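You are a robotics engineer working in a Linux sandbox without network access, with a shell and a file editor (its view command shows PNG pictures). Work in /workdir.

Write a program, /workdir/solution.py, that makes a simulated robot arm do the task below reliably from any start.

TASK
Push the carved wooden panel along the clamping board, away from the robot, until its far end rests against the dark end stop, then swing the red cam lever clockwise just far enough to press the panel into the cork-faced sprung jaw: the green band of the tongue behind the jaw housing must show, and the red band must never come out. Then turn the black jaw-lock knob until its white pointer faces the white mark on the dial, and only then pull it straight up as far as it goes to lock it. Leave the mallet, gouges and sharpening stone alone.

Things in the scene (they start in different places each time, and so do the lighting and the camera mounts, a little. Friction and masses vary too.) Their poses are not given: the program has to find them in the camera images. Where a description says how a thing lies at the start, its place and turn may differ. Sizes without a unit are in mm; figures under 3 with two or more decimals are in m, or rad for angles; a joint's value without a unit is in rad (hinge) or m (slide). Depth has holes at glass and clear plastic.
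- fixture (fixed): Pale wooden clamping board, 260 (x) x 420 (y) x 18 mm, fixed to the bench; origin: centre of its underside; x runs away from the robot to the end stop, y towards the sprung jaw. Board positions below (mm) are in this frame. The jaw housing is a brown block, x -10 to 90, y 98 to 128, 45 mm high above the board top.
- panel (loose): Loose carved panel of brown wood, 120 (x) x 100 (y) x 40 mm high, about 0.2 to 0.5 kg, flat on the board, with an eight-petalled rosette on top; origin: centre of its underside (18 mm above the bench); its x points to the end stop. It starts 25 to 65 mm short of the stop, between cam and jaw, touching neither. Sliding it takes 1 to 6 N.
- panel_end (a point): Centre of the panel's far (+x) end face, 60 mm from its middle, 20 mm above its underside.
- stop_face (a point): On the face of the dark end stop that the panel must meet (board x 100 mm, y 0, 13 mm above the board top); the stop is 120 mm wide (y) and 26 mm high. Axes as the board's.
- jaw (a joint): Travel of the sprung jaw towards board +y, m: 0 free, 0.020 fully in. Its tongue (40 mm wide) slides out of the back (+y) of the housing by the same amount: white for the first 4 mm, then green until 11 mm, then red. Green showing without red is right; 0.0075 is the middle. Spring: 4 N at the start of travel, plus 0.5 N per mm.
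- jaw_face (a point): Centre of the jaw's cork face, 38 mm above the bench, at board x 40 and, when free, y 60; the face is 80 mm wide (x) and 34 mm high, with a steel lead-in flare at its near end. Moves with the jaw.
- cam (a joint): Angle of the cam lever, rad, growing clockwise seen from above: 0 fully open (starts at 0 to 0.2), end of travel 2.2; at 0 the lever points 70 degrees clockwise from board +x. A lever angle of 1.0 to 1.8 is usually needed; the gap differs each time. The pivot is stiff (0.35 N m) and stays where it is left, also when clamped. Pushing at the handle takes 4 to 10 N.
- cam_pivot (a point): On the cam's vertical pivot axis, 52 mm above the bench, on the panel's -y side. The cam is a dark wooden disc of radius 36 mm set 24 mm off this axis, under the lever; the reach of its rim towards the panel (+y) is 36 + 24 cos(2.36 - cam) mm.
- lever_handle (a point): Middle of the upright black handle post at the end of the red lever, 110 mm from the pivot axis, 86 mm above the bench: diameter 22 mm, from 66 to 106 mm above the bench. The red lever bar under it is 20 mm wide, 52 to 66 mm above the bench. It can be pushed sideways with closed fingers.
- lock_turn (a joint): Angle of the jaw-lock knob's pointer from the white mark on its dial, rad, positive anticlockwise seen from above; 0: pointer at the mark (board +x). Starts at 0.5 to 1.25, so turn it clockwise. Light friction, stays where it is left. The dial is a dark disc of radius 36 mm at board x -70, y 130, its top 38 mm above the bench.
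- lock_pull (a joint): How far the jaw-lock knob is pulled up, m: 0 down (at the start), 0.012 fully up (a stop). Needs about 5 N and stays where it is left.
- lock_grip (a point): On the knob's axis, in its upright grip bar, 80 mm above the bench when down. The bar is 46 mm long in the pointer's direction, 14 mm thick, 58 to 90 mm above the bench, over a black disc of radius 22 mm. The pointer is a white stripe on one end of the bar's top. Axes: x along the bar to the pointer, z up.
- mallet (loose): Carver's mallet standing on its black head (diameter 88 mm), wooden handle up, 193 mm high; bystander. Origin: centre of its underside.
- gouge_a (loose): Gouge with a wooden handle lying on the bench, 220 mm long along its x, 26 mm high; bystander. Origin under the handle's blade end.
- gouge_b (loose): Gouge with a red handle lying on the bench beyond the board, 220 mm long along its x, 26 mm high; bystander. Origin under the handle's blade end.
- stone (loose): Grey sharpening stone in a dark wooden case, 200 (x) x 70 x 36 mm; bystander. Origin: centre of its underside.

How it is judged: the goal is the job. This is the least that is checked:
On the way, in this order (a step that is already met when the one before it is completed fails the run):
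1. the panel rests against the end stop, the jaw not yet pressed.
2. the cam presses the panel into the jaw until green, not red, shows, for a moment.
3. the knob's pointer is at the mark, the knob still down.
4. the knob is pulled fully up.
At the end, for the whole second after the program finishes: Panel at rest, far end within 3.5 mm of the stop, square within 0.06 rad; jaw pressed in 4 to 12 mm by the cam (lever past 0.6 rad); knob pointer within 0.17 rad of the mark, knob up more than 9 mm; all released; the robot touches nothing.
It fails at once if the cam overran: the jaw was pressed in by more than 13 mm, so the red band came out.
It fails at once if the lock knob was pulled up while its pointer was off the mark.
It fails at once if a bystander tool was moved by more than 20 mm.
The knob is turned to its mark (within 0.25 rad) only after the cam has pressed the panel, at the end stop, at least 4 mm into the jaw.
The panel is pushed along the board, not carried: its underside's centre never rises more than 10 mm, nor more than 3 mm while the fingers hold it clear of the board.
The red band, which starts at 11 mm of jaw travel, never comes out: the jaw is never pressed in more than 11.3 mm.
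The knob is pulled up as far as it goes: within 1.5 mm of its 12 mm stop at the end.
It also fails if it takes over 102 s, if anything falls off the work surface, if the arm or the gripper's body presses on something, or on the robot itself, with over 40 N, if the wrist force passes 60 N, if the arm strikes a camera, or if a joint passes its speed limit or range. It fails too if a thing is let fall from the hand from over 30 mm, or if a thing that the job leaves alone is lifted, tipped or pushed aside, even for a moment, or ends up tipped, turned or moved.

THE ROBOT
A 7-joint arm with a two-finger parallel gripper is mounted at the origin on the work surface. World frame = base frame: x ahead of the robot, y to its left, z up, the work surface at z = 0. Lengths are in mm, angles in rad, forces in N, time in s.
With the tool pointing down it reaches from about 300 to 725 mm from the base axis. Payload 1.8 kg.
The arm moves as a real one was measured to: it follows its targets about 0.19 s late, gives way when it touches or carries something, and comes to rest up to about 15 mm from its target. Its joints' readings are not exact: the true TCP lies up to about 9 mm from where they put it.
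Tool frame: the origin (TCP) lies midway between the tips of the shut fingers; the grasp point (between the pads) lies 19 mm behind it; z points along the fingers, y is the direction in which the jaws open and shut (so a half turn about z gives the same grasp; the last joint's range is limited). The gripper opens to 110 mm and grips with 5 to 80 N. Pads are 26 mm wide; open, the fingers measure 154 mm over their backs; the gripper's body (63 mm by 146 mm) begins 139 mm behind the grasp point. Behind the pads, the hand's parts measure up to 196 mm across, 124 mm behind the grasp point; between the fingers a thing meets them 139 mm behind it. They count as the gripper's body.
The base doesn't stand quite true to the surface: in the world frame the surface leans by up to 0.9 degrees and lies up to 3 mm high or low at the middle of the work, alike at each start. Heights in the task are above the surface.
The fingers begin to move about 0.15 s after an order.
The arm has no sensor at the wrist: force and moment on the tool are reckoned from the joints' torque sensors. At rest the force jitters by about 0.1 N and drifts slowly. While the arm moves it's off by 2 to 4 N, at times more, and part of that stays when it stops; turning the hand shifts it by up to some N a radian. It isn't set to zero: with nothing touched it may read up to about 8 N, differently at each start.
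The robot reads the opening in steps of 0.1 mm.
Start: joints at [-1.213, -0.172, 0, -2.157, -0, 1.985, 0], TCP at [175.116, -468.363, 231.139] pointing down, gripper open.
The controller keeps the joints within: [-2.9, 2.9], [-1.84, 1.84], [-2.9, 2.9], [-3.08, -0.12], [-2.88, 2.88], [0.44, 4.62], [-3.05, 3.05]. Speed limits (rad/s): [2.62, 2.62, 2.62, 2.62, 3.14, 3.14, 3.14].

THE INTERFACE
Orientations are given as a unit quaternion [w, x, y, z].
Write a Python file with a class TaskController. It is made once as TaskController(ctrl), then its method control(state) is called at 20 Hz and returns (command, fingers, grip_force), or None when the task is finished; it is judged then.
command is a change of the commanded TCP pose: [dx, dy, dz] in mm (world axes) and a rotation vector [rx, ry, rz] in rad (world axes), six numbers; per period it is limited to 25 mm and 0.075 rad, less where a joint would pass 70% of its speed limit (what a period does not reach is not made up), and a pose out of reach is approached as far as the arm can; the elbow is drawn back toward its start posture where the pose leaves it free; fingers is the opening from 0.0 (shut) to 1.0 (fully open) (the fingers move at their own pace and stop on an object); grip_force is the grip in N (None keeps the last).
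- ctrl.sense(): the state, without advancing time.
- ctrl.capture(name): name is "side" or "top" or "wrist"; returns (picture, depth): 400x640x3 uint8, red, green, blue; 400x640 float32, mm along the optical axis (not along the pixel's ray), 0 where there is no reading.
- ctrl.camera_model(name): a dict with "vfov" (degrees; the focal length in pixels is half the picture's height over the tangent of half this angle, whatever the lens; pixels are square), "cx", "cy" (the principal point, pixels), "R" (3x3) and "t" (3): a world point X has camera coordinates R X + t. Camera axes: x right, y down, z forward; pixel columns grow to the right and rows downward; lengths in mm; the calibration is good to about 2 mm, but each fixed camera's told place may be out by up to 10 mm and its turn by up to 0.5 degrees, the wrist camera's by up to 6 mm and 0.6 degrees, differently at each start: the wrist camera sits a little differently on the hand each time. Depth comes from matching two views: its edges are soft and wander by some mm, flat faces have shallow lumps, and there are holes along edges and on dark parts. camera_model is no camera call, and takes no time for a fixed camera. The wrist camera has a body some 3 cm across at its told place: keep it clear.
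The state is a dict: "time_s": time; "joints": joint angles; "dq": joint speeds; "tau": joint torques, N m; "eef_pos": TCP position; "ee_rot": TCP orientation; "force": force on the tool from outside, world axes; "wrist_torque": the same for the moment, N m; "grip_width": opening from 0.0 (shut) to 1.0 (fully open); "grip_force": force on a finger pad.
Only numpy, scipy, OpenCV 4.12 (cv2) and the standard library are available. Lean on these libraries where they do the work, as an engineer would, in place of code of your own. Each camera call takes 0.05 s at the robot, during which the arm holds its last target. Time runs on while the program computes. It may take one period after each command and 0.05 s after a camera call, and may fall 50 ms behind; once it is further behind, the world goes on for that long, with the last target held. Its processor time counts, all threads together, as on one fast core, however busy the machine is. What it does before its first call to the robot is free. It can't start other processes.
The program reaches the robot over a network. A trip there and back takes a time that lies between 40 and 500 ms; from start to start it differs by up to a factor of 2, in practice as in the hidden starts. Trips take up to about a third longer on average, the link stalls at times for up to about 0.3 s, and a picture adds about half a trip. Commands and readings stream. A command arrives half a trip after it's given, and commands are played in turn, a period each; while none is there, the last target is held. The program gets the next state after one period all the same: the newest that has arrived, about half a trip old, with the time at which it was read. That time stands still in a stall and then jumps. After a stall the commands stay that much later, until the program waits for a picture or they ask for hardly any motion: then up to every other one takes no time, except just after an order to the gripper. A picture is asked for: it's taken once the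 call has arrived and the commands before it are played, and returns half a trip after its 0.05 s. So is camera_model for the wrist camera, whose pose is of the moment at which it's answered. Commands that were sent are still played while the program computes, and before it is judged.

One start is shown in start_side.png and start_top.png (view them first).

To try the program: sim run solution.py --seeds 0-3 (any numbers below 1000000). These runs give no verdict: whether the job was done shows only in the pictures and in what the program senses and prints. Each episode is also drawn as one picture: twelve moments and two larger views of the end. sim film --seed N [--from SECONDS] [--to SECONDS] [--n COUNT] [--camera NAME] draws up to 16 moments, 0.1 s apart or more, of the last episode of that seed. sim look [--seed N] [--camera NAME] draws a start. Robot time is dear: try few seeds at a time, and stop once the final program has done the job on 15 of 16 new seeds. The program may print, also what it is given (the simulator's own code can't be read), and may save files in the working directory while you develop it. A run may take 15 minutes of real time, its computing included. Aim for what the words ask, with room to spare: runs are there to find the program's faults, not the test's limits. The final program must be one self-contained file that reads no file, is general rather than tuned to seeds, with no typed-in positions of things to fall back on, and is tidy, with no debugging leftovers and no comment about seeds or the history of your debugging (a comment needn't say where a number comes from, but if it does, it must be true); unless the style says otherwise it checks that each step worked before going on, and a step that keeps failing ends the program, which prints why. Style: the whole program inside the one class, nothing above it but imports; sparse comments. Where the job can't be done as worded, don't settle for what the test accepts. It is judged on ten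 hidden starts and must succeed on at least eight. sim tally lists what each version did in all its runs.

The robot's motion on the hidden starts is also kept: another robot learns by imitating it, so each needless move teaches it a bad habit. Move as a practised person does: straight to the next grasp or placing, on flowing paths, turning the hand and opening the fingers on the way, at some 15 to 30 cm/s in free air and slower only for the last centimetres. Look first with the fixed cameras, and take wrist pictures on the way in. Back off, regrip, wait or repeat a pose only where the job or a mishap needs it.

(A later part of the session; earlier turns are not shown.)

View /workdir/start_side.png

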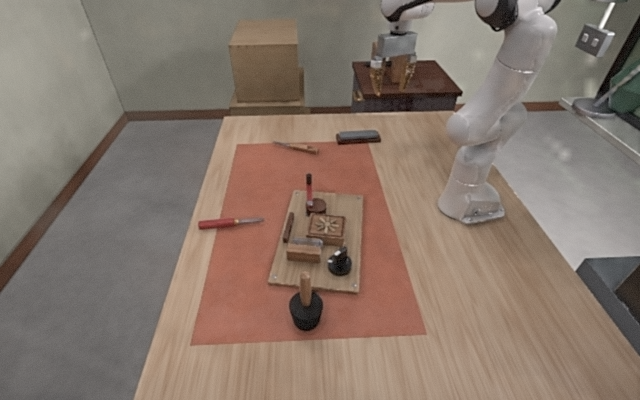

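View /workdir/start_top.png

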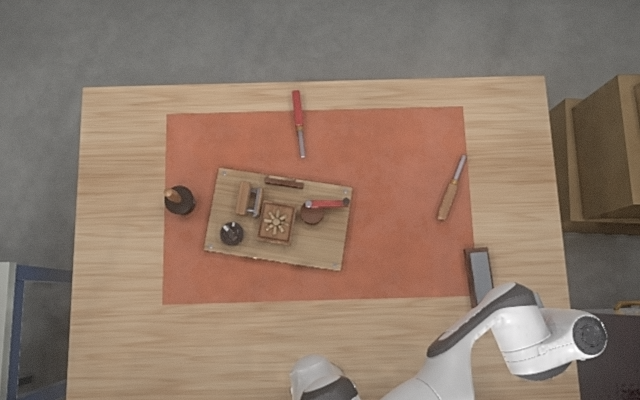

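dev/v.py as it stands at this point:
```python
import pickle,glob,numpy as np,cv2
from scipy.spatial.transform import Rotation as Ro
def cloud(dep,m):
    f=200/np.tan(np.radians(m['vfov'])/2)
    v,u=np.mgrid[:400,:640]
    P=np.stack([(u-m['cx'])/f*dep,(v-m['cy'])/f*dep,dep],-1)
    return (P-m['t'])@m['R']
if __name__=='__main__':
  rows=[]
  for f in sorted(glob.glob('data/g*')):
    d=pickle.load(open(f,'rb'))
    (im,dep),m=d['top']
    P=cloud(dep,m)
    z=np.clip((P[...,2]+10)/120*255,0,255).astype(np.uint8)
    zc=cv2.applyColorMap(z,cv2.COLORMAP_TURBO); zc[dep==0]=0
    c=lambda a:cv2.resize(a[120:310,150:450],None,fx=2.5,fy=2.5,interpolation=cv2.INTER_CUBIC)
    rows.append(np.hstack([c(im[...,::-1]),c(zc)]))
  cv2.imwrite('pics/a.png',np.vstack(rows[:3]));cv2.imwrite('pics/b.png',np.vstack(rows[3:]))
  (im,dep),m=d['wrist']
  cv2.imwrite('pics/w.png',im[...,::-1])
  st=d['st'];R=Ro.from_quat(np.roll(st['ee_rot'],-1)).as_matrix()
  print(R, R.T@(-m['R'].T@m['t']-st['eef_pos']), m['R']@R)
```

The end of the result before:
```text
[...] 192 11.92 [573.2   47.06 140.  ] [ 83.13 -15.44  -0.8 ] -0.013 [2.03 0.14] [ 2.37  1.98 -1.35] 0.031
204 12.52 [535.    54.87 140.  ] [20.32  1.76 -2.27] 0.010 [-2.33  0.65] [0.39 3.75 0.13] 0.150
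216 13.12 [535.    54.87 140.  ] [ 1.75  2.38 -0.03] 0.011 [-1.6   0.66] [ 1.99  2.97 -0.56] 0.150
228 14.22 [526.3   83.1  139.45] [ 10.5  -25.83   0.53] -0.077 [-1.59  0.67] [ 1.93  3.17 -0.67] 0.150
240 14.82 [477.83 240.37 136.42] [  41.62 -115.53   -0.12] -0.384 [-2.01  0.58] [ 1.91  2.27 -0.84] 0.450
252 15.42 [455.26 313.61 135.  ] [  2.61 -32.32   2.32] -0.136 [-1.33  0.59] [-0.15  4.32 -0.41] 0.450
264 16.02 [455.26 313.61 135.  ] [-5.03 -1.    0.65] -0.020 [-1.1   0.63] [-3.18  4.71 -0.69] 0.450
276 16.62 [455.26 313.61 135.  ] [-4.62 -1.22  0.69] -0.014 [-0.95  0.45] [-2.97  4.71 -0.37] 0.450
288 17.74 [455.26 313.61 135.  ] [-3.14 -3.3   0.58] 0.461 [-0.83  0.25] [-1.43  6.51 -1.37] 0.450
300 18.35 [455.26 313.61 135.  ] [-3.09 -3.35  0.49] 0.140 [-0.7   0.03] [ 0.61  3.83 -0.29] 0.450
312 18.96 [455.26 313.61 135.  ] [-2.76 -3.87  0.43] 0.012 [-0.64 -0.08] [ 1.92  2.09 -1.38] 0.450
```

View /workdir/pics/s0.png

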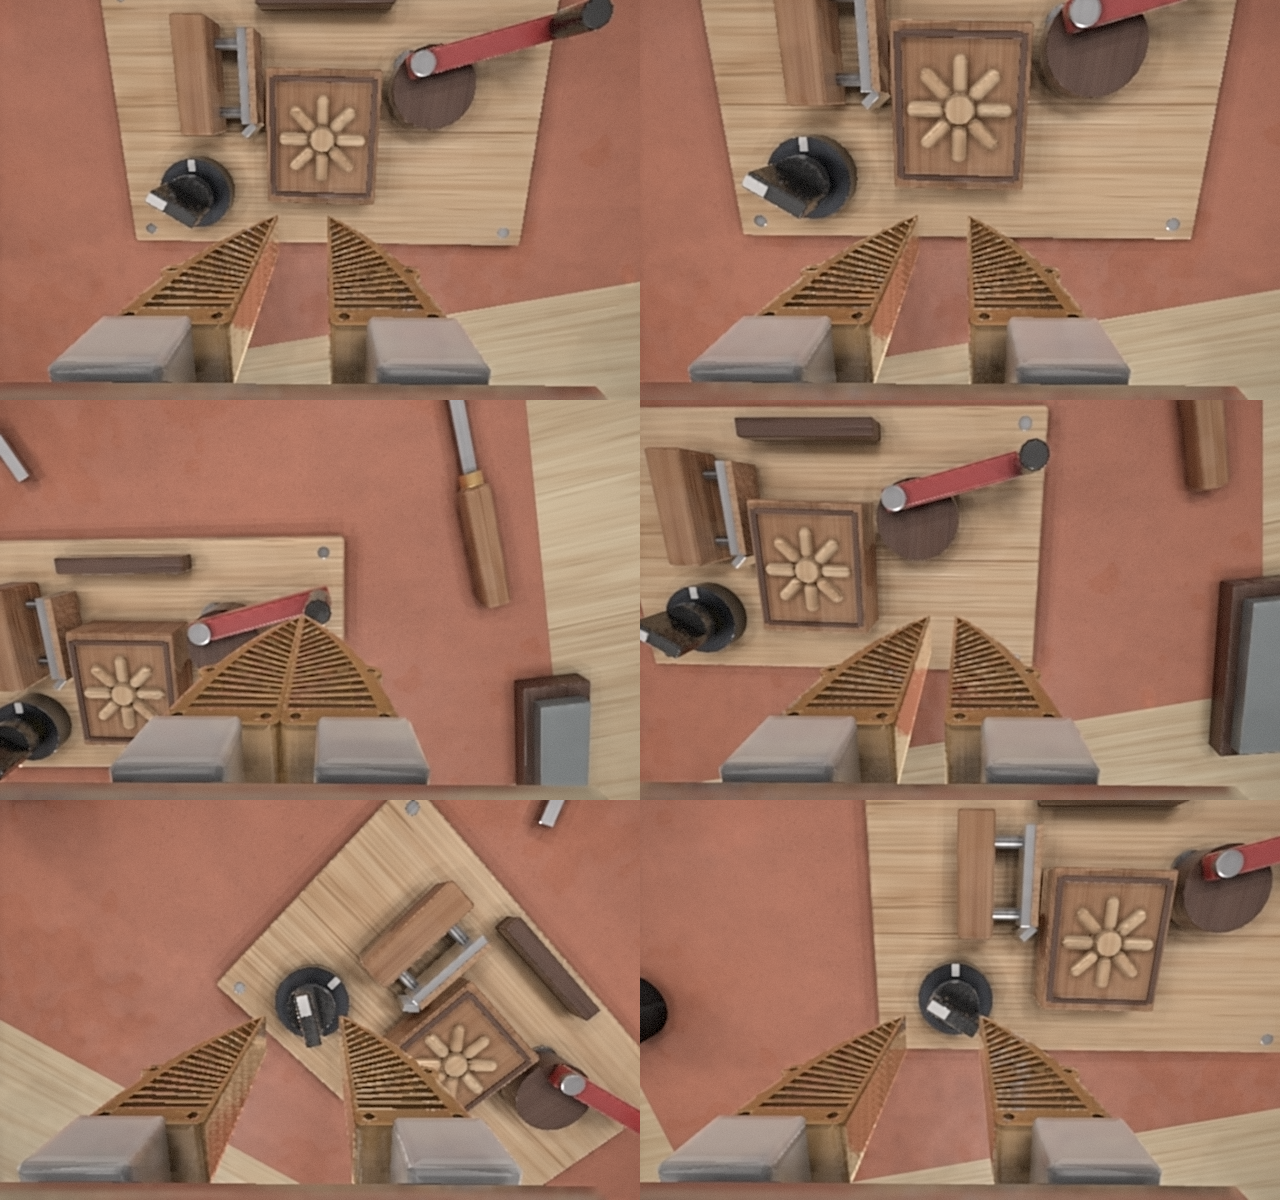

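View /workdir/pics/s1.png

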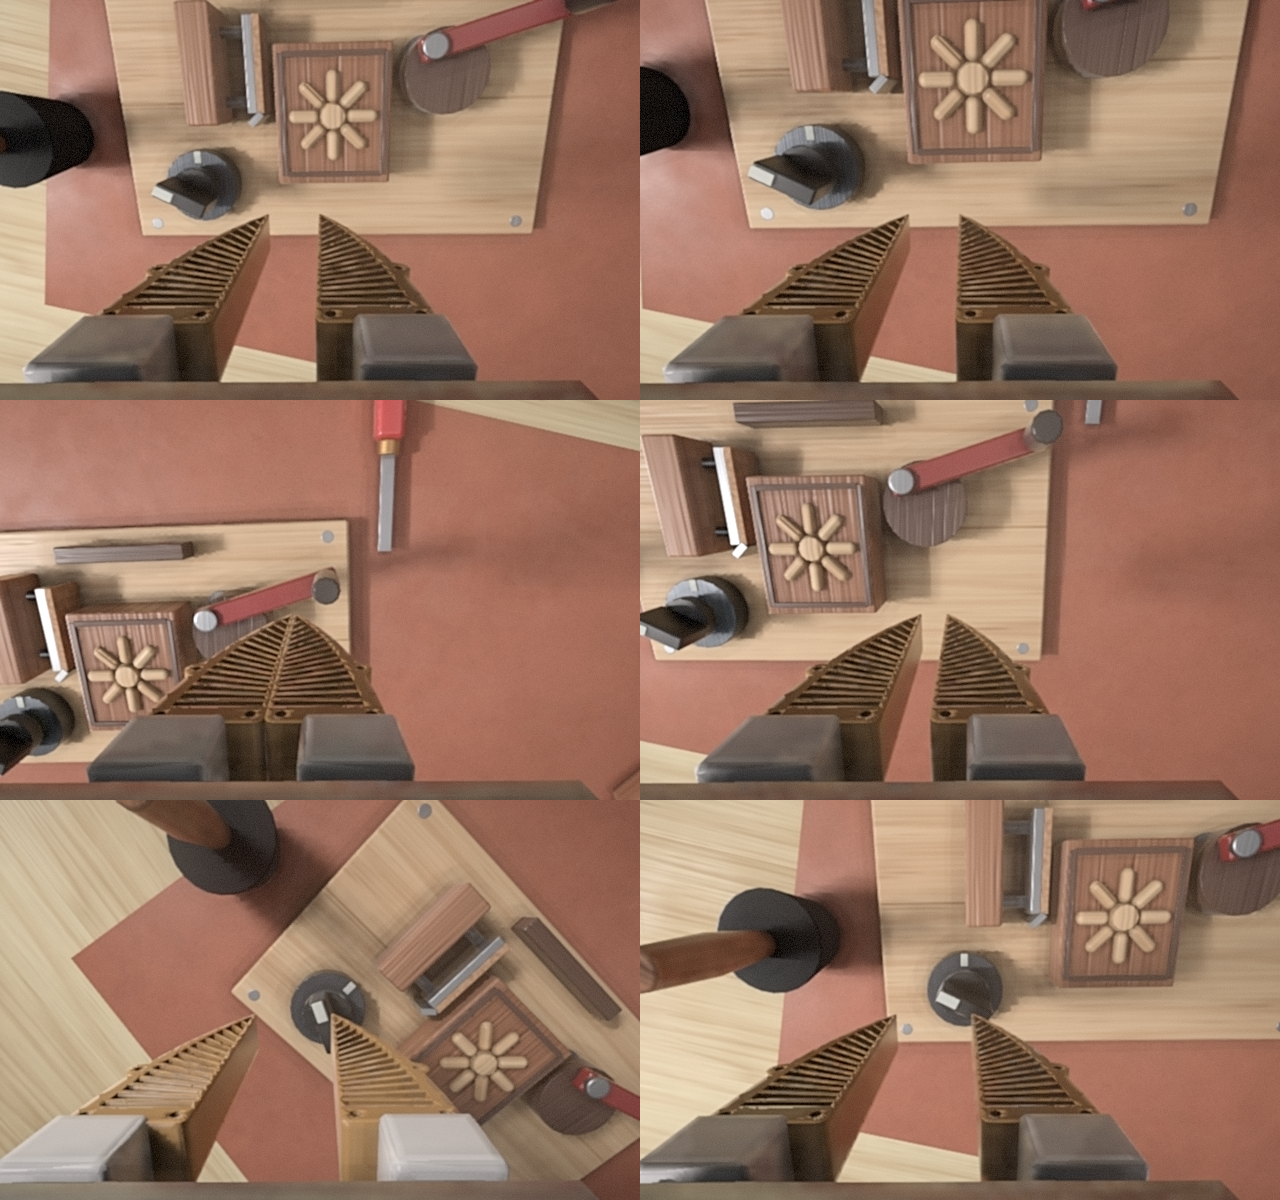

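```bash
cd /workdir; cat > dev/v3.py <<'E'
import pickle,glob,numpy as np,cv2,sys
sys.path.insert(0,'dev')
from v import *
np.set_printoptions(precision=2,suppress=True,linewidth=200)
rows=[]
for f in sorted(glob.glob('data/g*')):
    d=pickle.load(open(f,'rb'))
    (im,dep),m=d['wrist']
    st=d['st'];R=Ro.from_quat(np.roll(st['ee_rot'],-1)).as_matrix()
    P=(cloud(dep,m)-st['eef_pos'])@R
    zc=cv2.applyColorMap(np.clip((P[...,0]+10)/40*255,0,255).astype(np.uint8),cv2.COLORMAP_TURBO); zc[dep==0]=0; zc[dep>300]=255
    rows.append(np.hstack([cv2.resize(a[180:360],None,fx=1.4,fy=1.4) for a in (im[...,::-1],zc)]))
cv2.imwrite('pics/a.png',np.vstack(rows))
log,pics,b=pickle.load(open('data/s_517_-47.pkl','rb'))
rows=[]
for k in (2,5):
  n,(im,dep),m,*_=pics[k]
  P=cloud(dep,m)
  zc=cv2.applyColorMap(np.clip((P[...,2]+10)/120*255,0,255).astype(np.uint8),cv2.COLORMAP_TURBO); zc[dep==0]=0
  rows.append(np.hstack([im[...,::-1],zc]))
cv2.imwrite('pics/b.png',np.vstack(rows))
E
python3 dev/v3.py
```

View /workdir/pics/a.png

View /workdir/pics/b.png

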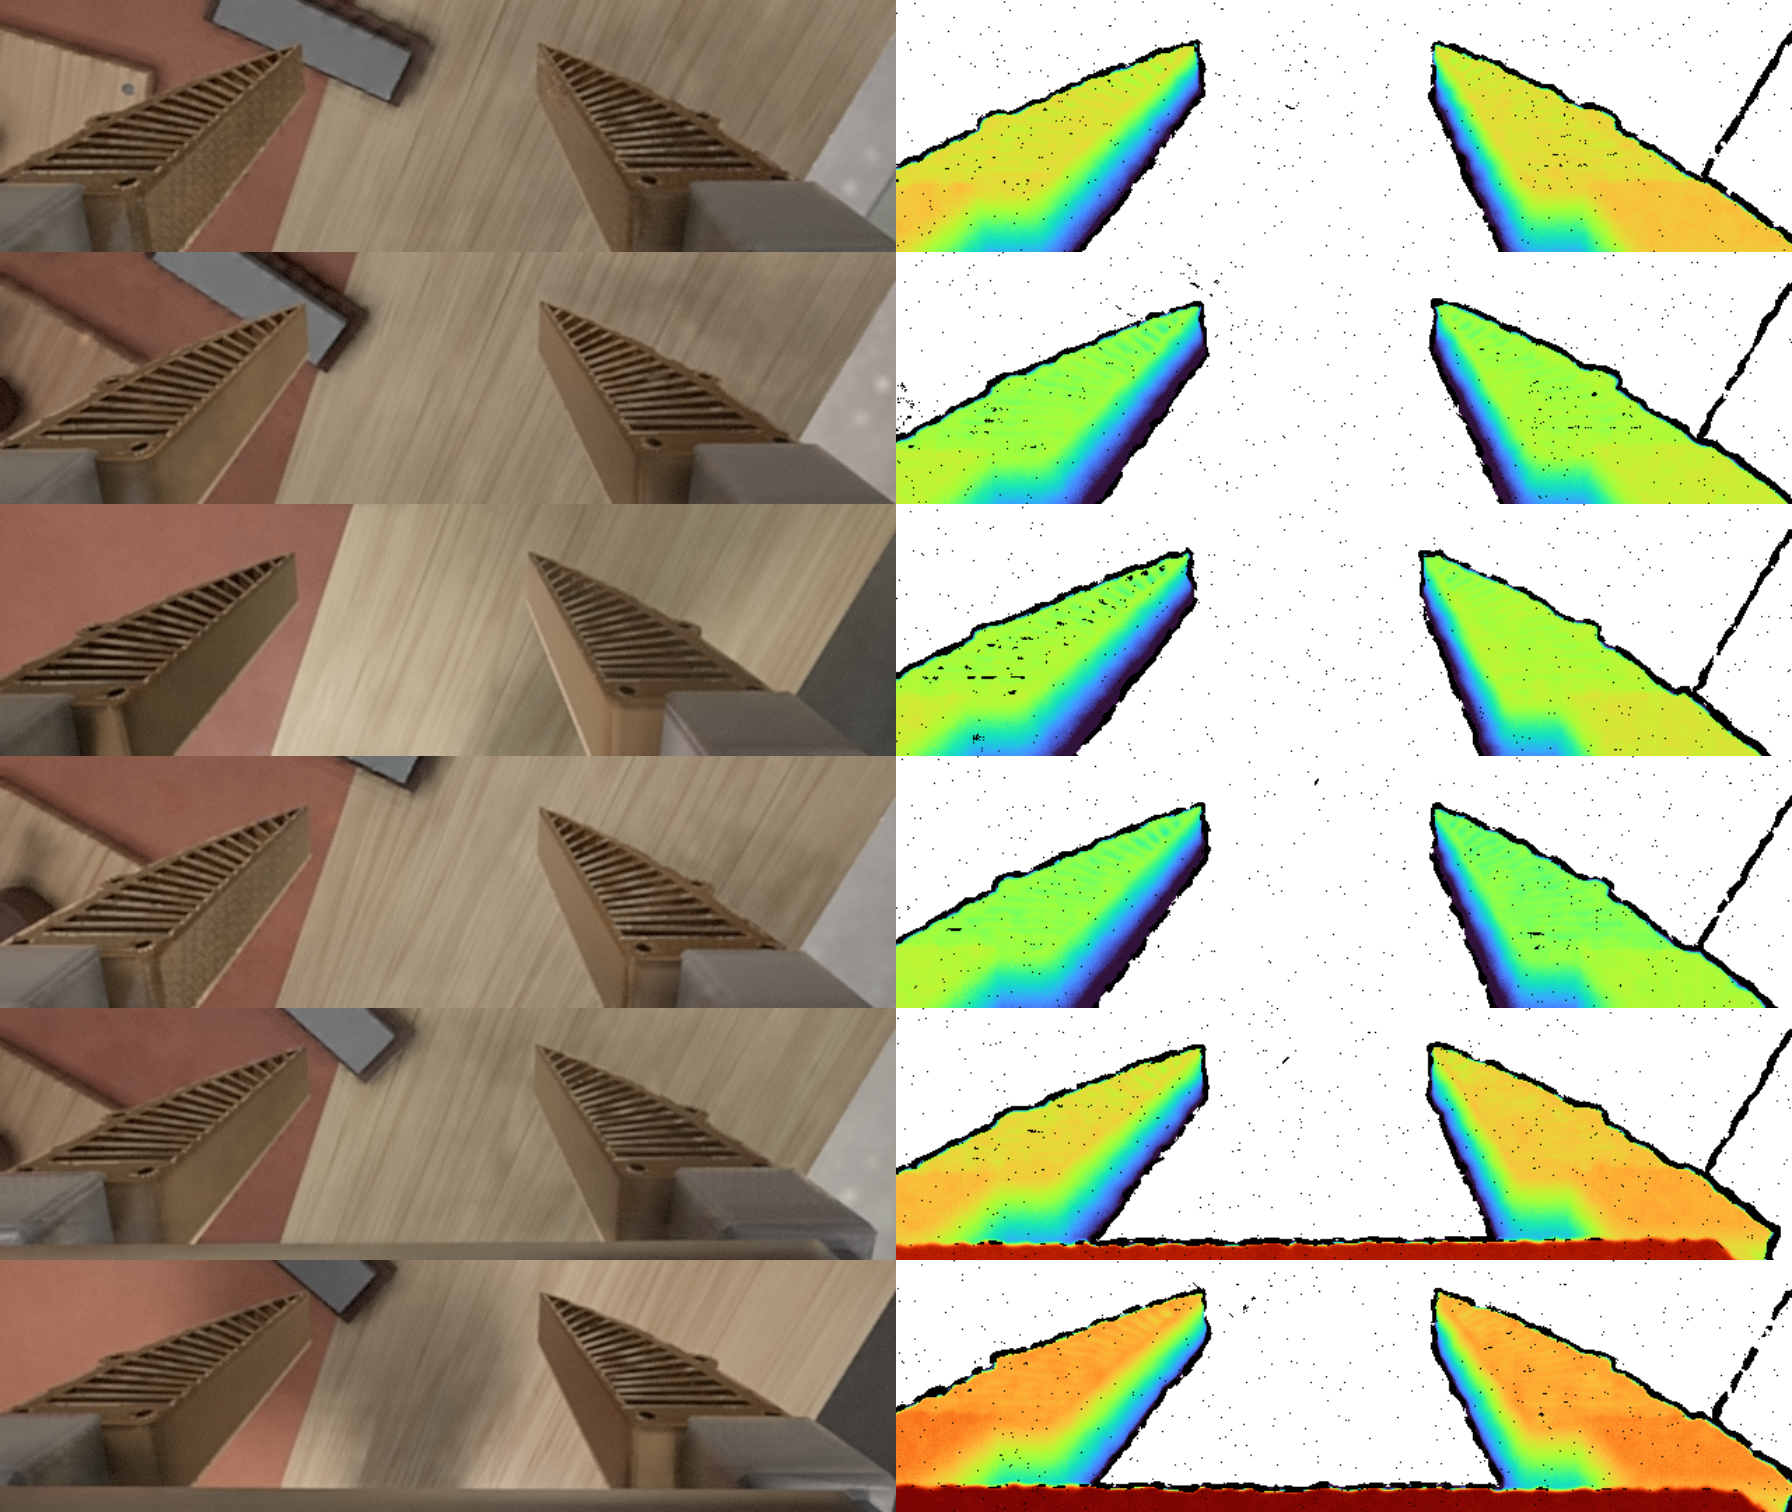

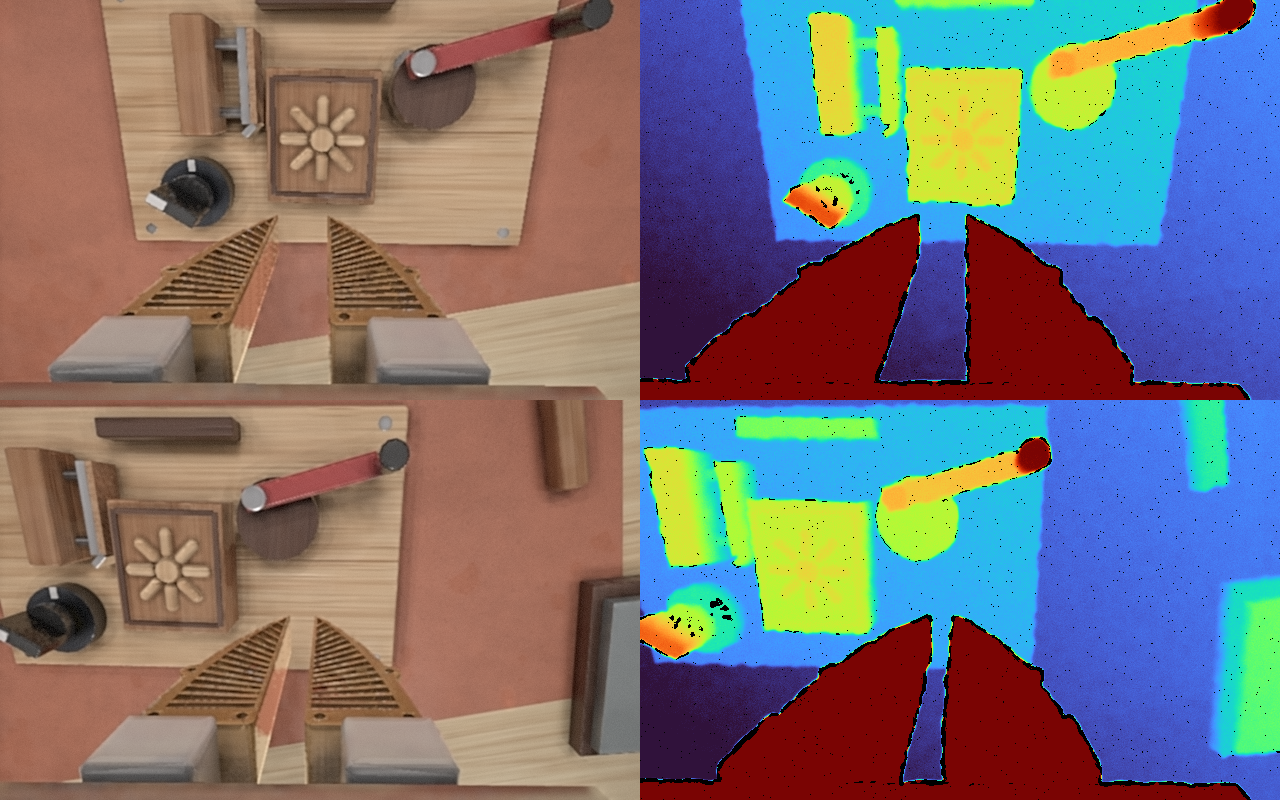

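```bash
cd /workdir; cat > dev/v4.py <<'E'
import pickle,glob,numpy as np,cv2,sys
sys.path.insert(0,'dev')
from v import *
np.set_printoptions(precision=2,suppress=True,linewidth=200)
L=[]
for f in sorted(glob.glob('data/g*')):
    d=pickle.load(open(f,'rb'));L.append((d['wrist'][0],d['wrist'][1],d['st']))
for f in sorted(glob.glob('data/s_*')):
    log,pics,b=pickle.load(open(f,'rb'))
    L+=[(p[1],p[2],p[5]) for p in pics[1:]]
out=[]
for (im,dep),m,st in L:
    R=Ro.from_quat(np.roll(st['ee_rot'],-1)).as_matrix()
    P=(cloud(dep,m)-st['eef_pos'])@R
    w=st['grip_width']*55
    near=((dep>0)&(dep<255)).astype('u1')
    near=cv2.morphologyEx(near,cv2.MORPH_CLOSE,np.ones((3,3)))
    core=(cv2.erode(near,np.ones((5,5)))>0)&(dep>0)
    Q=P[core]
    r=[]
    for s in(-1,1):
        q=Q[(Q[:,1]*s>0)&(Q[:,2]>-60)&(Q[:,2]<-15)]
        x=np.percentile(q[:,0],75)
        i=q[(q[:,0]<x-8)&(q[:,0]>x-20)&(abs(q[:,1]*s-w)<10)]
        r+=[x,np.median(i[:,1])-s*w if len(i) else np.nan,np.percentile(Q[(Q[:,1]*s>0)&(Q[:,2]>-60),2],99.5)]
    vv,uu=np.nonzero(near[150:300]); 
    tips=[]
    for s in (uu<300,uu>=300):
        v0=np.sort(vv[s])[3]; tips+=[uu[s][vv[s]<=v0+1].mean(),v0+150]
    print('%.0f'%w,np.array(r),np.array(tips))
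    if len(out)<8:
        c=np.zeros((400,500,3),'u1')
        for q in Q:
            a,b=int(250+q[1]*2.5),int(350+q[2]*2.5)
            if 0<=a<500 and 0<=b<400:c[b,a]=255
        c[350]=(0,0,255);out.append(c)
cv2.imwrite('pics/a.png',np.vstack([np.hstack(out[:4]),np.hstack(out[4:])]))
E
python3 dev/v4.py
```

View /workdir/pics/a.png

```text
55 [ 12.58   0.16  -9.98  13.29   0.6  -15.64] [207.9  213.   388.22 213.  ]
55 [  8.7    1.63 -11.27   9.78   1.82 -12.37] [212.2 219.  392.5 217. ]
55 [  9.09  -4.3   -8.92  10.05  -3.69 -11.47] [205.13 217.   384.53 217.  ]
55 [  8.25   0.98  -7.97   8.1    1.88 -11.98] [214.42 216.   387.1  218.  ]
55 [13.6   0.66 -6.44 14.95  0.42 -9.53] [212.55 210.   386.77 208.  ]
55 [ 17.35   1.75  -7.26  17.33   1.71 -12.01] [212.96 205.   390.06 205.  ]
55 [  8.29   1.03  -7.37   8.4    1.82 -11.22] [215.   216.   387.18 218.  ]
17 [  8.73   1.67 -11.6    8.54    nan  50.78] [273.83 218.   329.33 218.  ]
17 [ 8.69  1.66 49.24  8.43   nan 42.58] [122.7 169.  330.  217. ]
0 [ 8.69   nan -8.99  9.     nan -5.82] [297.45 217.   304.   216.  ]
8 [  8.66   1.56 -12.45   8.84    nan  32.81] [284.64 219.   317.92 218.  ]
25 [  8.53   1.54  -9.59   8.62   1.85 -10.48] [262.67 216.   341.4  218.  ]
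25 [  8.67   1.44 -10.12   8.55   1.27  -7.42] [262.44 215.   341.8  218.  ]
55 [  9.32  -4.33 -10.27  10.    -3.56 -12.48] [204.82 217.   382.67 217.  ]
17 [  9.96  -3.61 -13.27  10.54    nan  55.09] [262.17 217.   321.5  215.  ]
17 [ 9.91 -3.9  48.3  10.58   nan 40.68] [134.59 156.   368.76 150.  ]
0 [10.35   nan -9.59 10.7    nan 27.79] [292.33 214.   325.39 178.  ]
8 [ 10.03  -3.62 -11.08  10.51    nan  42.17] [275.12 218.   308.   215.  ]
25 [123.85    nan  58.06  10.4   -3.63  -7.88] [254.3 215.  333.1 214. ]
25 [ 53.09    nan  28.95  10.63    nan -11.5 ] [ 60.   150.   332.43 216.  ]
```

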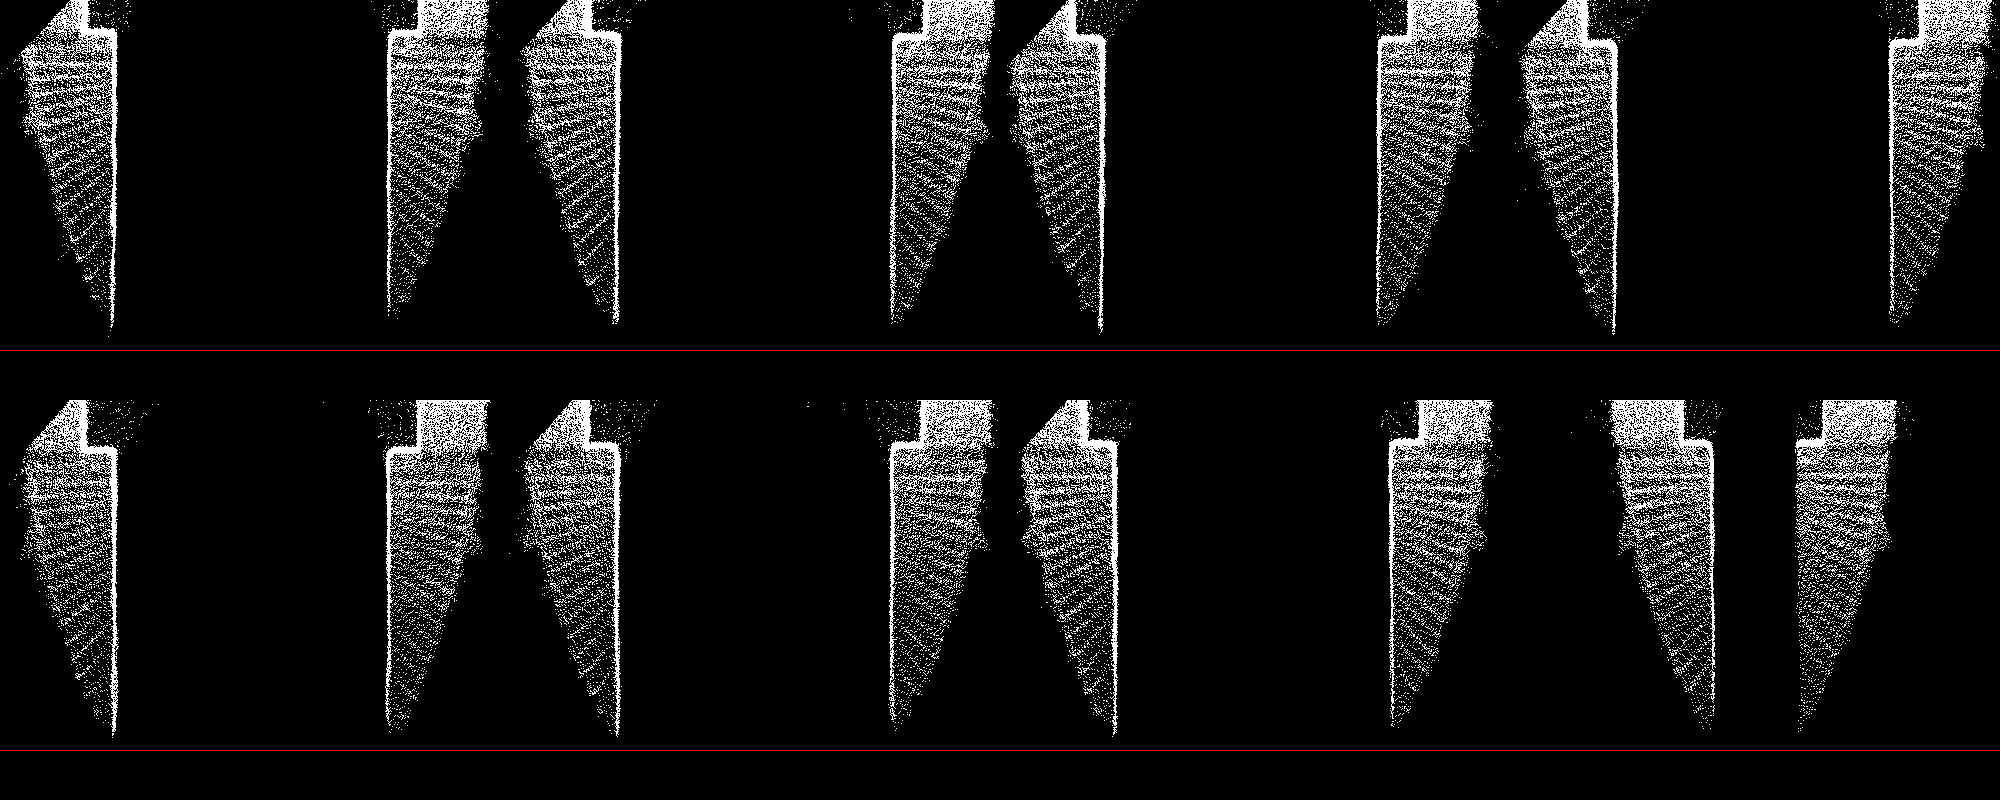

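```bash
cd /workdir; cat > dev/v5.py <<'E'
import pickle,glob,numpy as np,cv2,sys
sys.path.insert(0,'dev')
from v import *
from scipy.optimize import least_squares
from scipy.ndimage import map_coordinates
np.set_printoptions(precision=2,suppress=True,linewidth=200)
for f in sorted(glob.glob('data/g*')):
    d=pickle.load(open(f,'rb'));(im,dep),m=d['wrist'];st=d['st']
    R=Ro.from_quat(np.roll(st['ee_rot'],-1)).as_matrix()
    Q=((cloud(dep,m)-st['eef_pos'])@R)[dep>0]
    q=Q[(abs(Q[:,0]-np.percentile(Q[(abs(Q[:,2]+60)<30)&(abs(abs(Q[:,1])-65)<15),0],75)+10)<5)&(abs(abs(Q[:,1])-61)<3)&(abs(Q[:,2]+124)<12)]
    print(len(q),np.median(q[q[:,1]<0,2]),np.median(q[q[:,1]>0,2]))
def proj(X,Rc,t,m):
    f=200/np.tan(np.radians(m['vfov'])/2);c=X@Rc.T+t
    return c[...,:2]/c[...,2:]*f+[m['cx'],m['cy']]
outs=[]
for f in sorted(glob.glob('data/s_*')):
    log,pics,b=pickle.load(open(f,'rb'))
    for k in (2,4,5,6,7):
        n,(im,dep),m,*_=pics[k]
        B=Ro.from_euler('z',b[2]).as_matrix();o=np.array([b[0],b[1],0])
        P=((cloud(dep,m)-o)@B)[dep>0]
        q=P[(abs(P[:,0])<110)&(abs(P[:,1])<190)&(abs(P[:,2]-18)<15)][::5]
        A=np.c_[q[:,:2],np.ones(len(q))];s=np.ones(len(q),bool)
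        for t in (6,3,2,1.5):
            c=np.linalg.lstsq(A[s],q[s,2],rcond=None)[0];s=abs(A@c-q[:,2])<t
        o=o+B@[0,0,c[2]-18];B=B@Ro.from_rotvec([c[1],-c[0],0]).as_matrix()
        P=((cloud(dep,m)-o)@B)[dep>0]
        print(k,c*[100,100,1],'mat',np.median(P[abs(P[:,2])<8,2]), 'panel/housing',np.histogram(P[:,2],np.arange(30,112,1))[0]//100)
        if k in(2,5):
          X,Y=np.mgrid[160:-160:-.5,240:-240:-.5]
          for z in (18,60):
            uv=proj(np.stack([X,Y,X*0+z],-1)@B.T+o,m['R'],m['t'],m).astype('f4')
            r=cv2.remap(im[...,::-1],uv[...,0],uv[...,1],cv2.INTER_CUBIC)
            cv2.rectangle(r,(60,60),(900,580),(0,255,0),1)
            outs.append(r)
cv2.imwrite('pics/a.png',np.vstack([np.hstack(outs[:2]),np.hstack(outs[2:4])]))
cv2.imwrite('pics/b.png',np.vstack([np.hstack(outs[4:6]),np.hstack(outs[6:])]))
E
python3 dev/v5.py
```

View /workdir/pics/a.png

```text
1089 -127.21888798843366 -126.75506451593624
1286 -126.39971386965591 -124.9303609214416
1945 -122.52576245832162 -124.92545489513613
999 -122.62918523913069 -122.996376108178
1009 -120.05384252747541 -120.02129246417451
1051 -121.68794411243235 -121.8405687697162
2 [ 2.73 -1.89 19.93] mat 0.5082604993229565 panel/housing [ 3  3  3  2  3  3  4  8  8  4  3  3  3  3  2  2  2  2  2  3  6 15 17  8  9  7  8 30 43 30 16 14 24 19  8 11 10  3  1  2  1  0  0  0  0  0  0  0  0  0  0  0  0  0  0  0  0  0  1  2  2  1  0  0  0  0
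  0  0  0  0  0  0  0  0  1  2  2  0  0  0  0]
4 [-0.89 -1.89 17.67] mat 2.6087279559011285 panel/housing [16 17 14  7  4  3  3  3  3  3  3  3  5  8 10  5  3  3  4  6  8  7 11 15 16 22 21 14 11 10  8  4  2  2  6  8  3  1  1  1  0  0  0  0  0  0  0  0  0  0  0  0  0  0  0  0  0  0  0  0  0  0  0  0  0  0
  0  0  0  0  0  0  0  0  0  1  1  0  0  0  0]
5 [ 2.27 -2.11 16.35] mat 0.4951193076992795 panel/housing [ 5  5  5  5  8 24 27 14  8  4  4  4  6 13 10  4  3  4  4  4  6 16 19  9  9  8 10 32 42 27 15 14 24 17  7 10 10  2  1  2  2  0  0  0  0  0  0  0  0  0  0  0  0  0  0  0  0  0  1  2  1  0  0  0  0  0
  0  0  0  0  0  0  0  0  0  2  2  0  0  0  0]
6 [ 3.53 -1.15 22.91] mat 0.4954721077951538 panel/housing [ 2  2  2  2  2  3  4  9  8  5  3  4  6 11  8  3  2  2  2  3  5 13 13  6  7  6  6 18 27 18 10 11 22 17  6  6  5  1  1  1  1  0  0  0  0  0  0  0  0  0  0  0  0  0  0  0  0  0  0  2  2  1  0  0  0  0
  0  0  0  0  0  0  0  0  0  0  0  0  0  0  0]
7 [ 3.22 -1.24 22.75] mat 0.5139350089955742 panel/housing [ 3  3  3  3  3  3  4  9  8  4  2  2  2  2  2  2  2  2  3  3  5 17 21  9  9  8  8 32 50 32 17 14 26 22  7  5  4  1  1  2  2  0  0  0  0  0  0  0  0  0  0  0  0  0  0  0  0  0  1  2  2  1  0  0  0  0
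  0  0  0  0  0  0  0  0  0  0  0  0  0  0  0]
2 [ 2.57 -1.83 22.17] mat 0.4902381335526298 panel/housing [ 3  2  2  2  2  2  4  8  7  4  3  2  2  2  2  2  2  2  3  3  6 16 19 10  9  8  7 28 47 34 20 15 26 23 11 13 13  6  4  5  4  3  2  3  7  6  2  0  0  0  0  0  0  0  0  0  0  0  0  1  2  1  0  0  0  0
  0  0  0  0  0  0  0  0  0  0  0  0  0  0  0]
4 [ 1.83 -2.09 18.9 ] mat 0.7130208597799305 panel/housing [ 3  3  3  3  3  4  6 10  6  3  3  3  4  8  8  4  2  3  3  3  4  7  8  6  9  7  7 23 30 20 12 10 13  9  5  8  8  2  1  2  1  0  0  0  0  0  0  0  0  0  0  0  0  0  0  0  0  0  0  0  0  0  0  0  0  0
  0  0  0  0  0  0  0  0  0  1  2  0  0  0  0]
5 [ 2.15 -2.08 19.64] mat 0.555679338700002 panel/housing [ 4  4  4  3  3  4  5 10  9  5  3  4  7 13 12  5  4  3  3  4  6 17 20 10 10  9  9 31 48 32 18 16 25 20  7 12 11  3  1  2  1  0  0  0  0  0  0  0  0  0  0  0  0  0  0  0  0  0  1  1  1  0  0  0  0  0
  0  0  0  0  0  0  0  0  0  2  2  0  0  0  0]
6 [ 2.91 -1.75 24.7 ] mat 0.30045103056618594 panel/housing [ 3  2  3  2  2  3  5  9  9  5  4  4  5 11 10  4  3  2  2  3  4 12 15  7  7  8  6 22 35 24 14 13 24 22  7  5  5  4  4  5  4  3  3  3 11 14  4  0  0  0  0  0  0  0  0  0  0  0  0  1  1  1  0  0  0  0
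  0  0  0  0  0  0  0  0  0  0  0  0  0  0  0]
7 [ 3.01 -1.35 24.16] mat 0.3305496899009447 panel/housing [ 2  2  2  2  2  3  4  8  9  5  2  2  3  2  2  2  3  3  3  3  6 18 21 10 10  9  9 34 54 37 20 15 27 25  9  5  4  4  4  6  5  4  3  4 11 14  4  0  0  0  0  0  0  0  0  0  0  0  0  1  2  1  0  0  0  0
  0  0  0  0  0  0  0  0  0  0  0  0  0  0  0]
```

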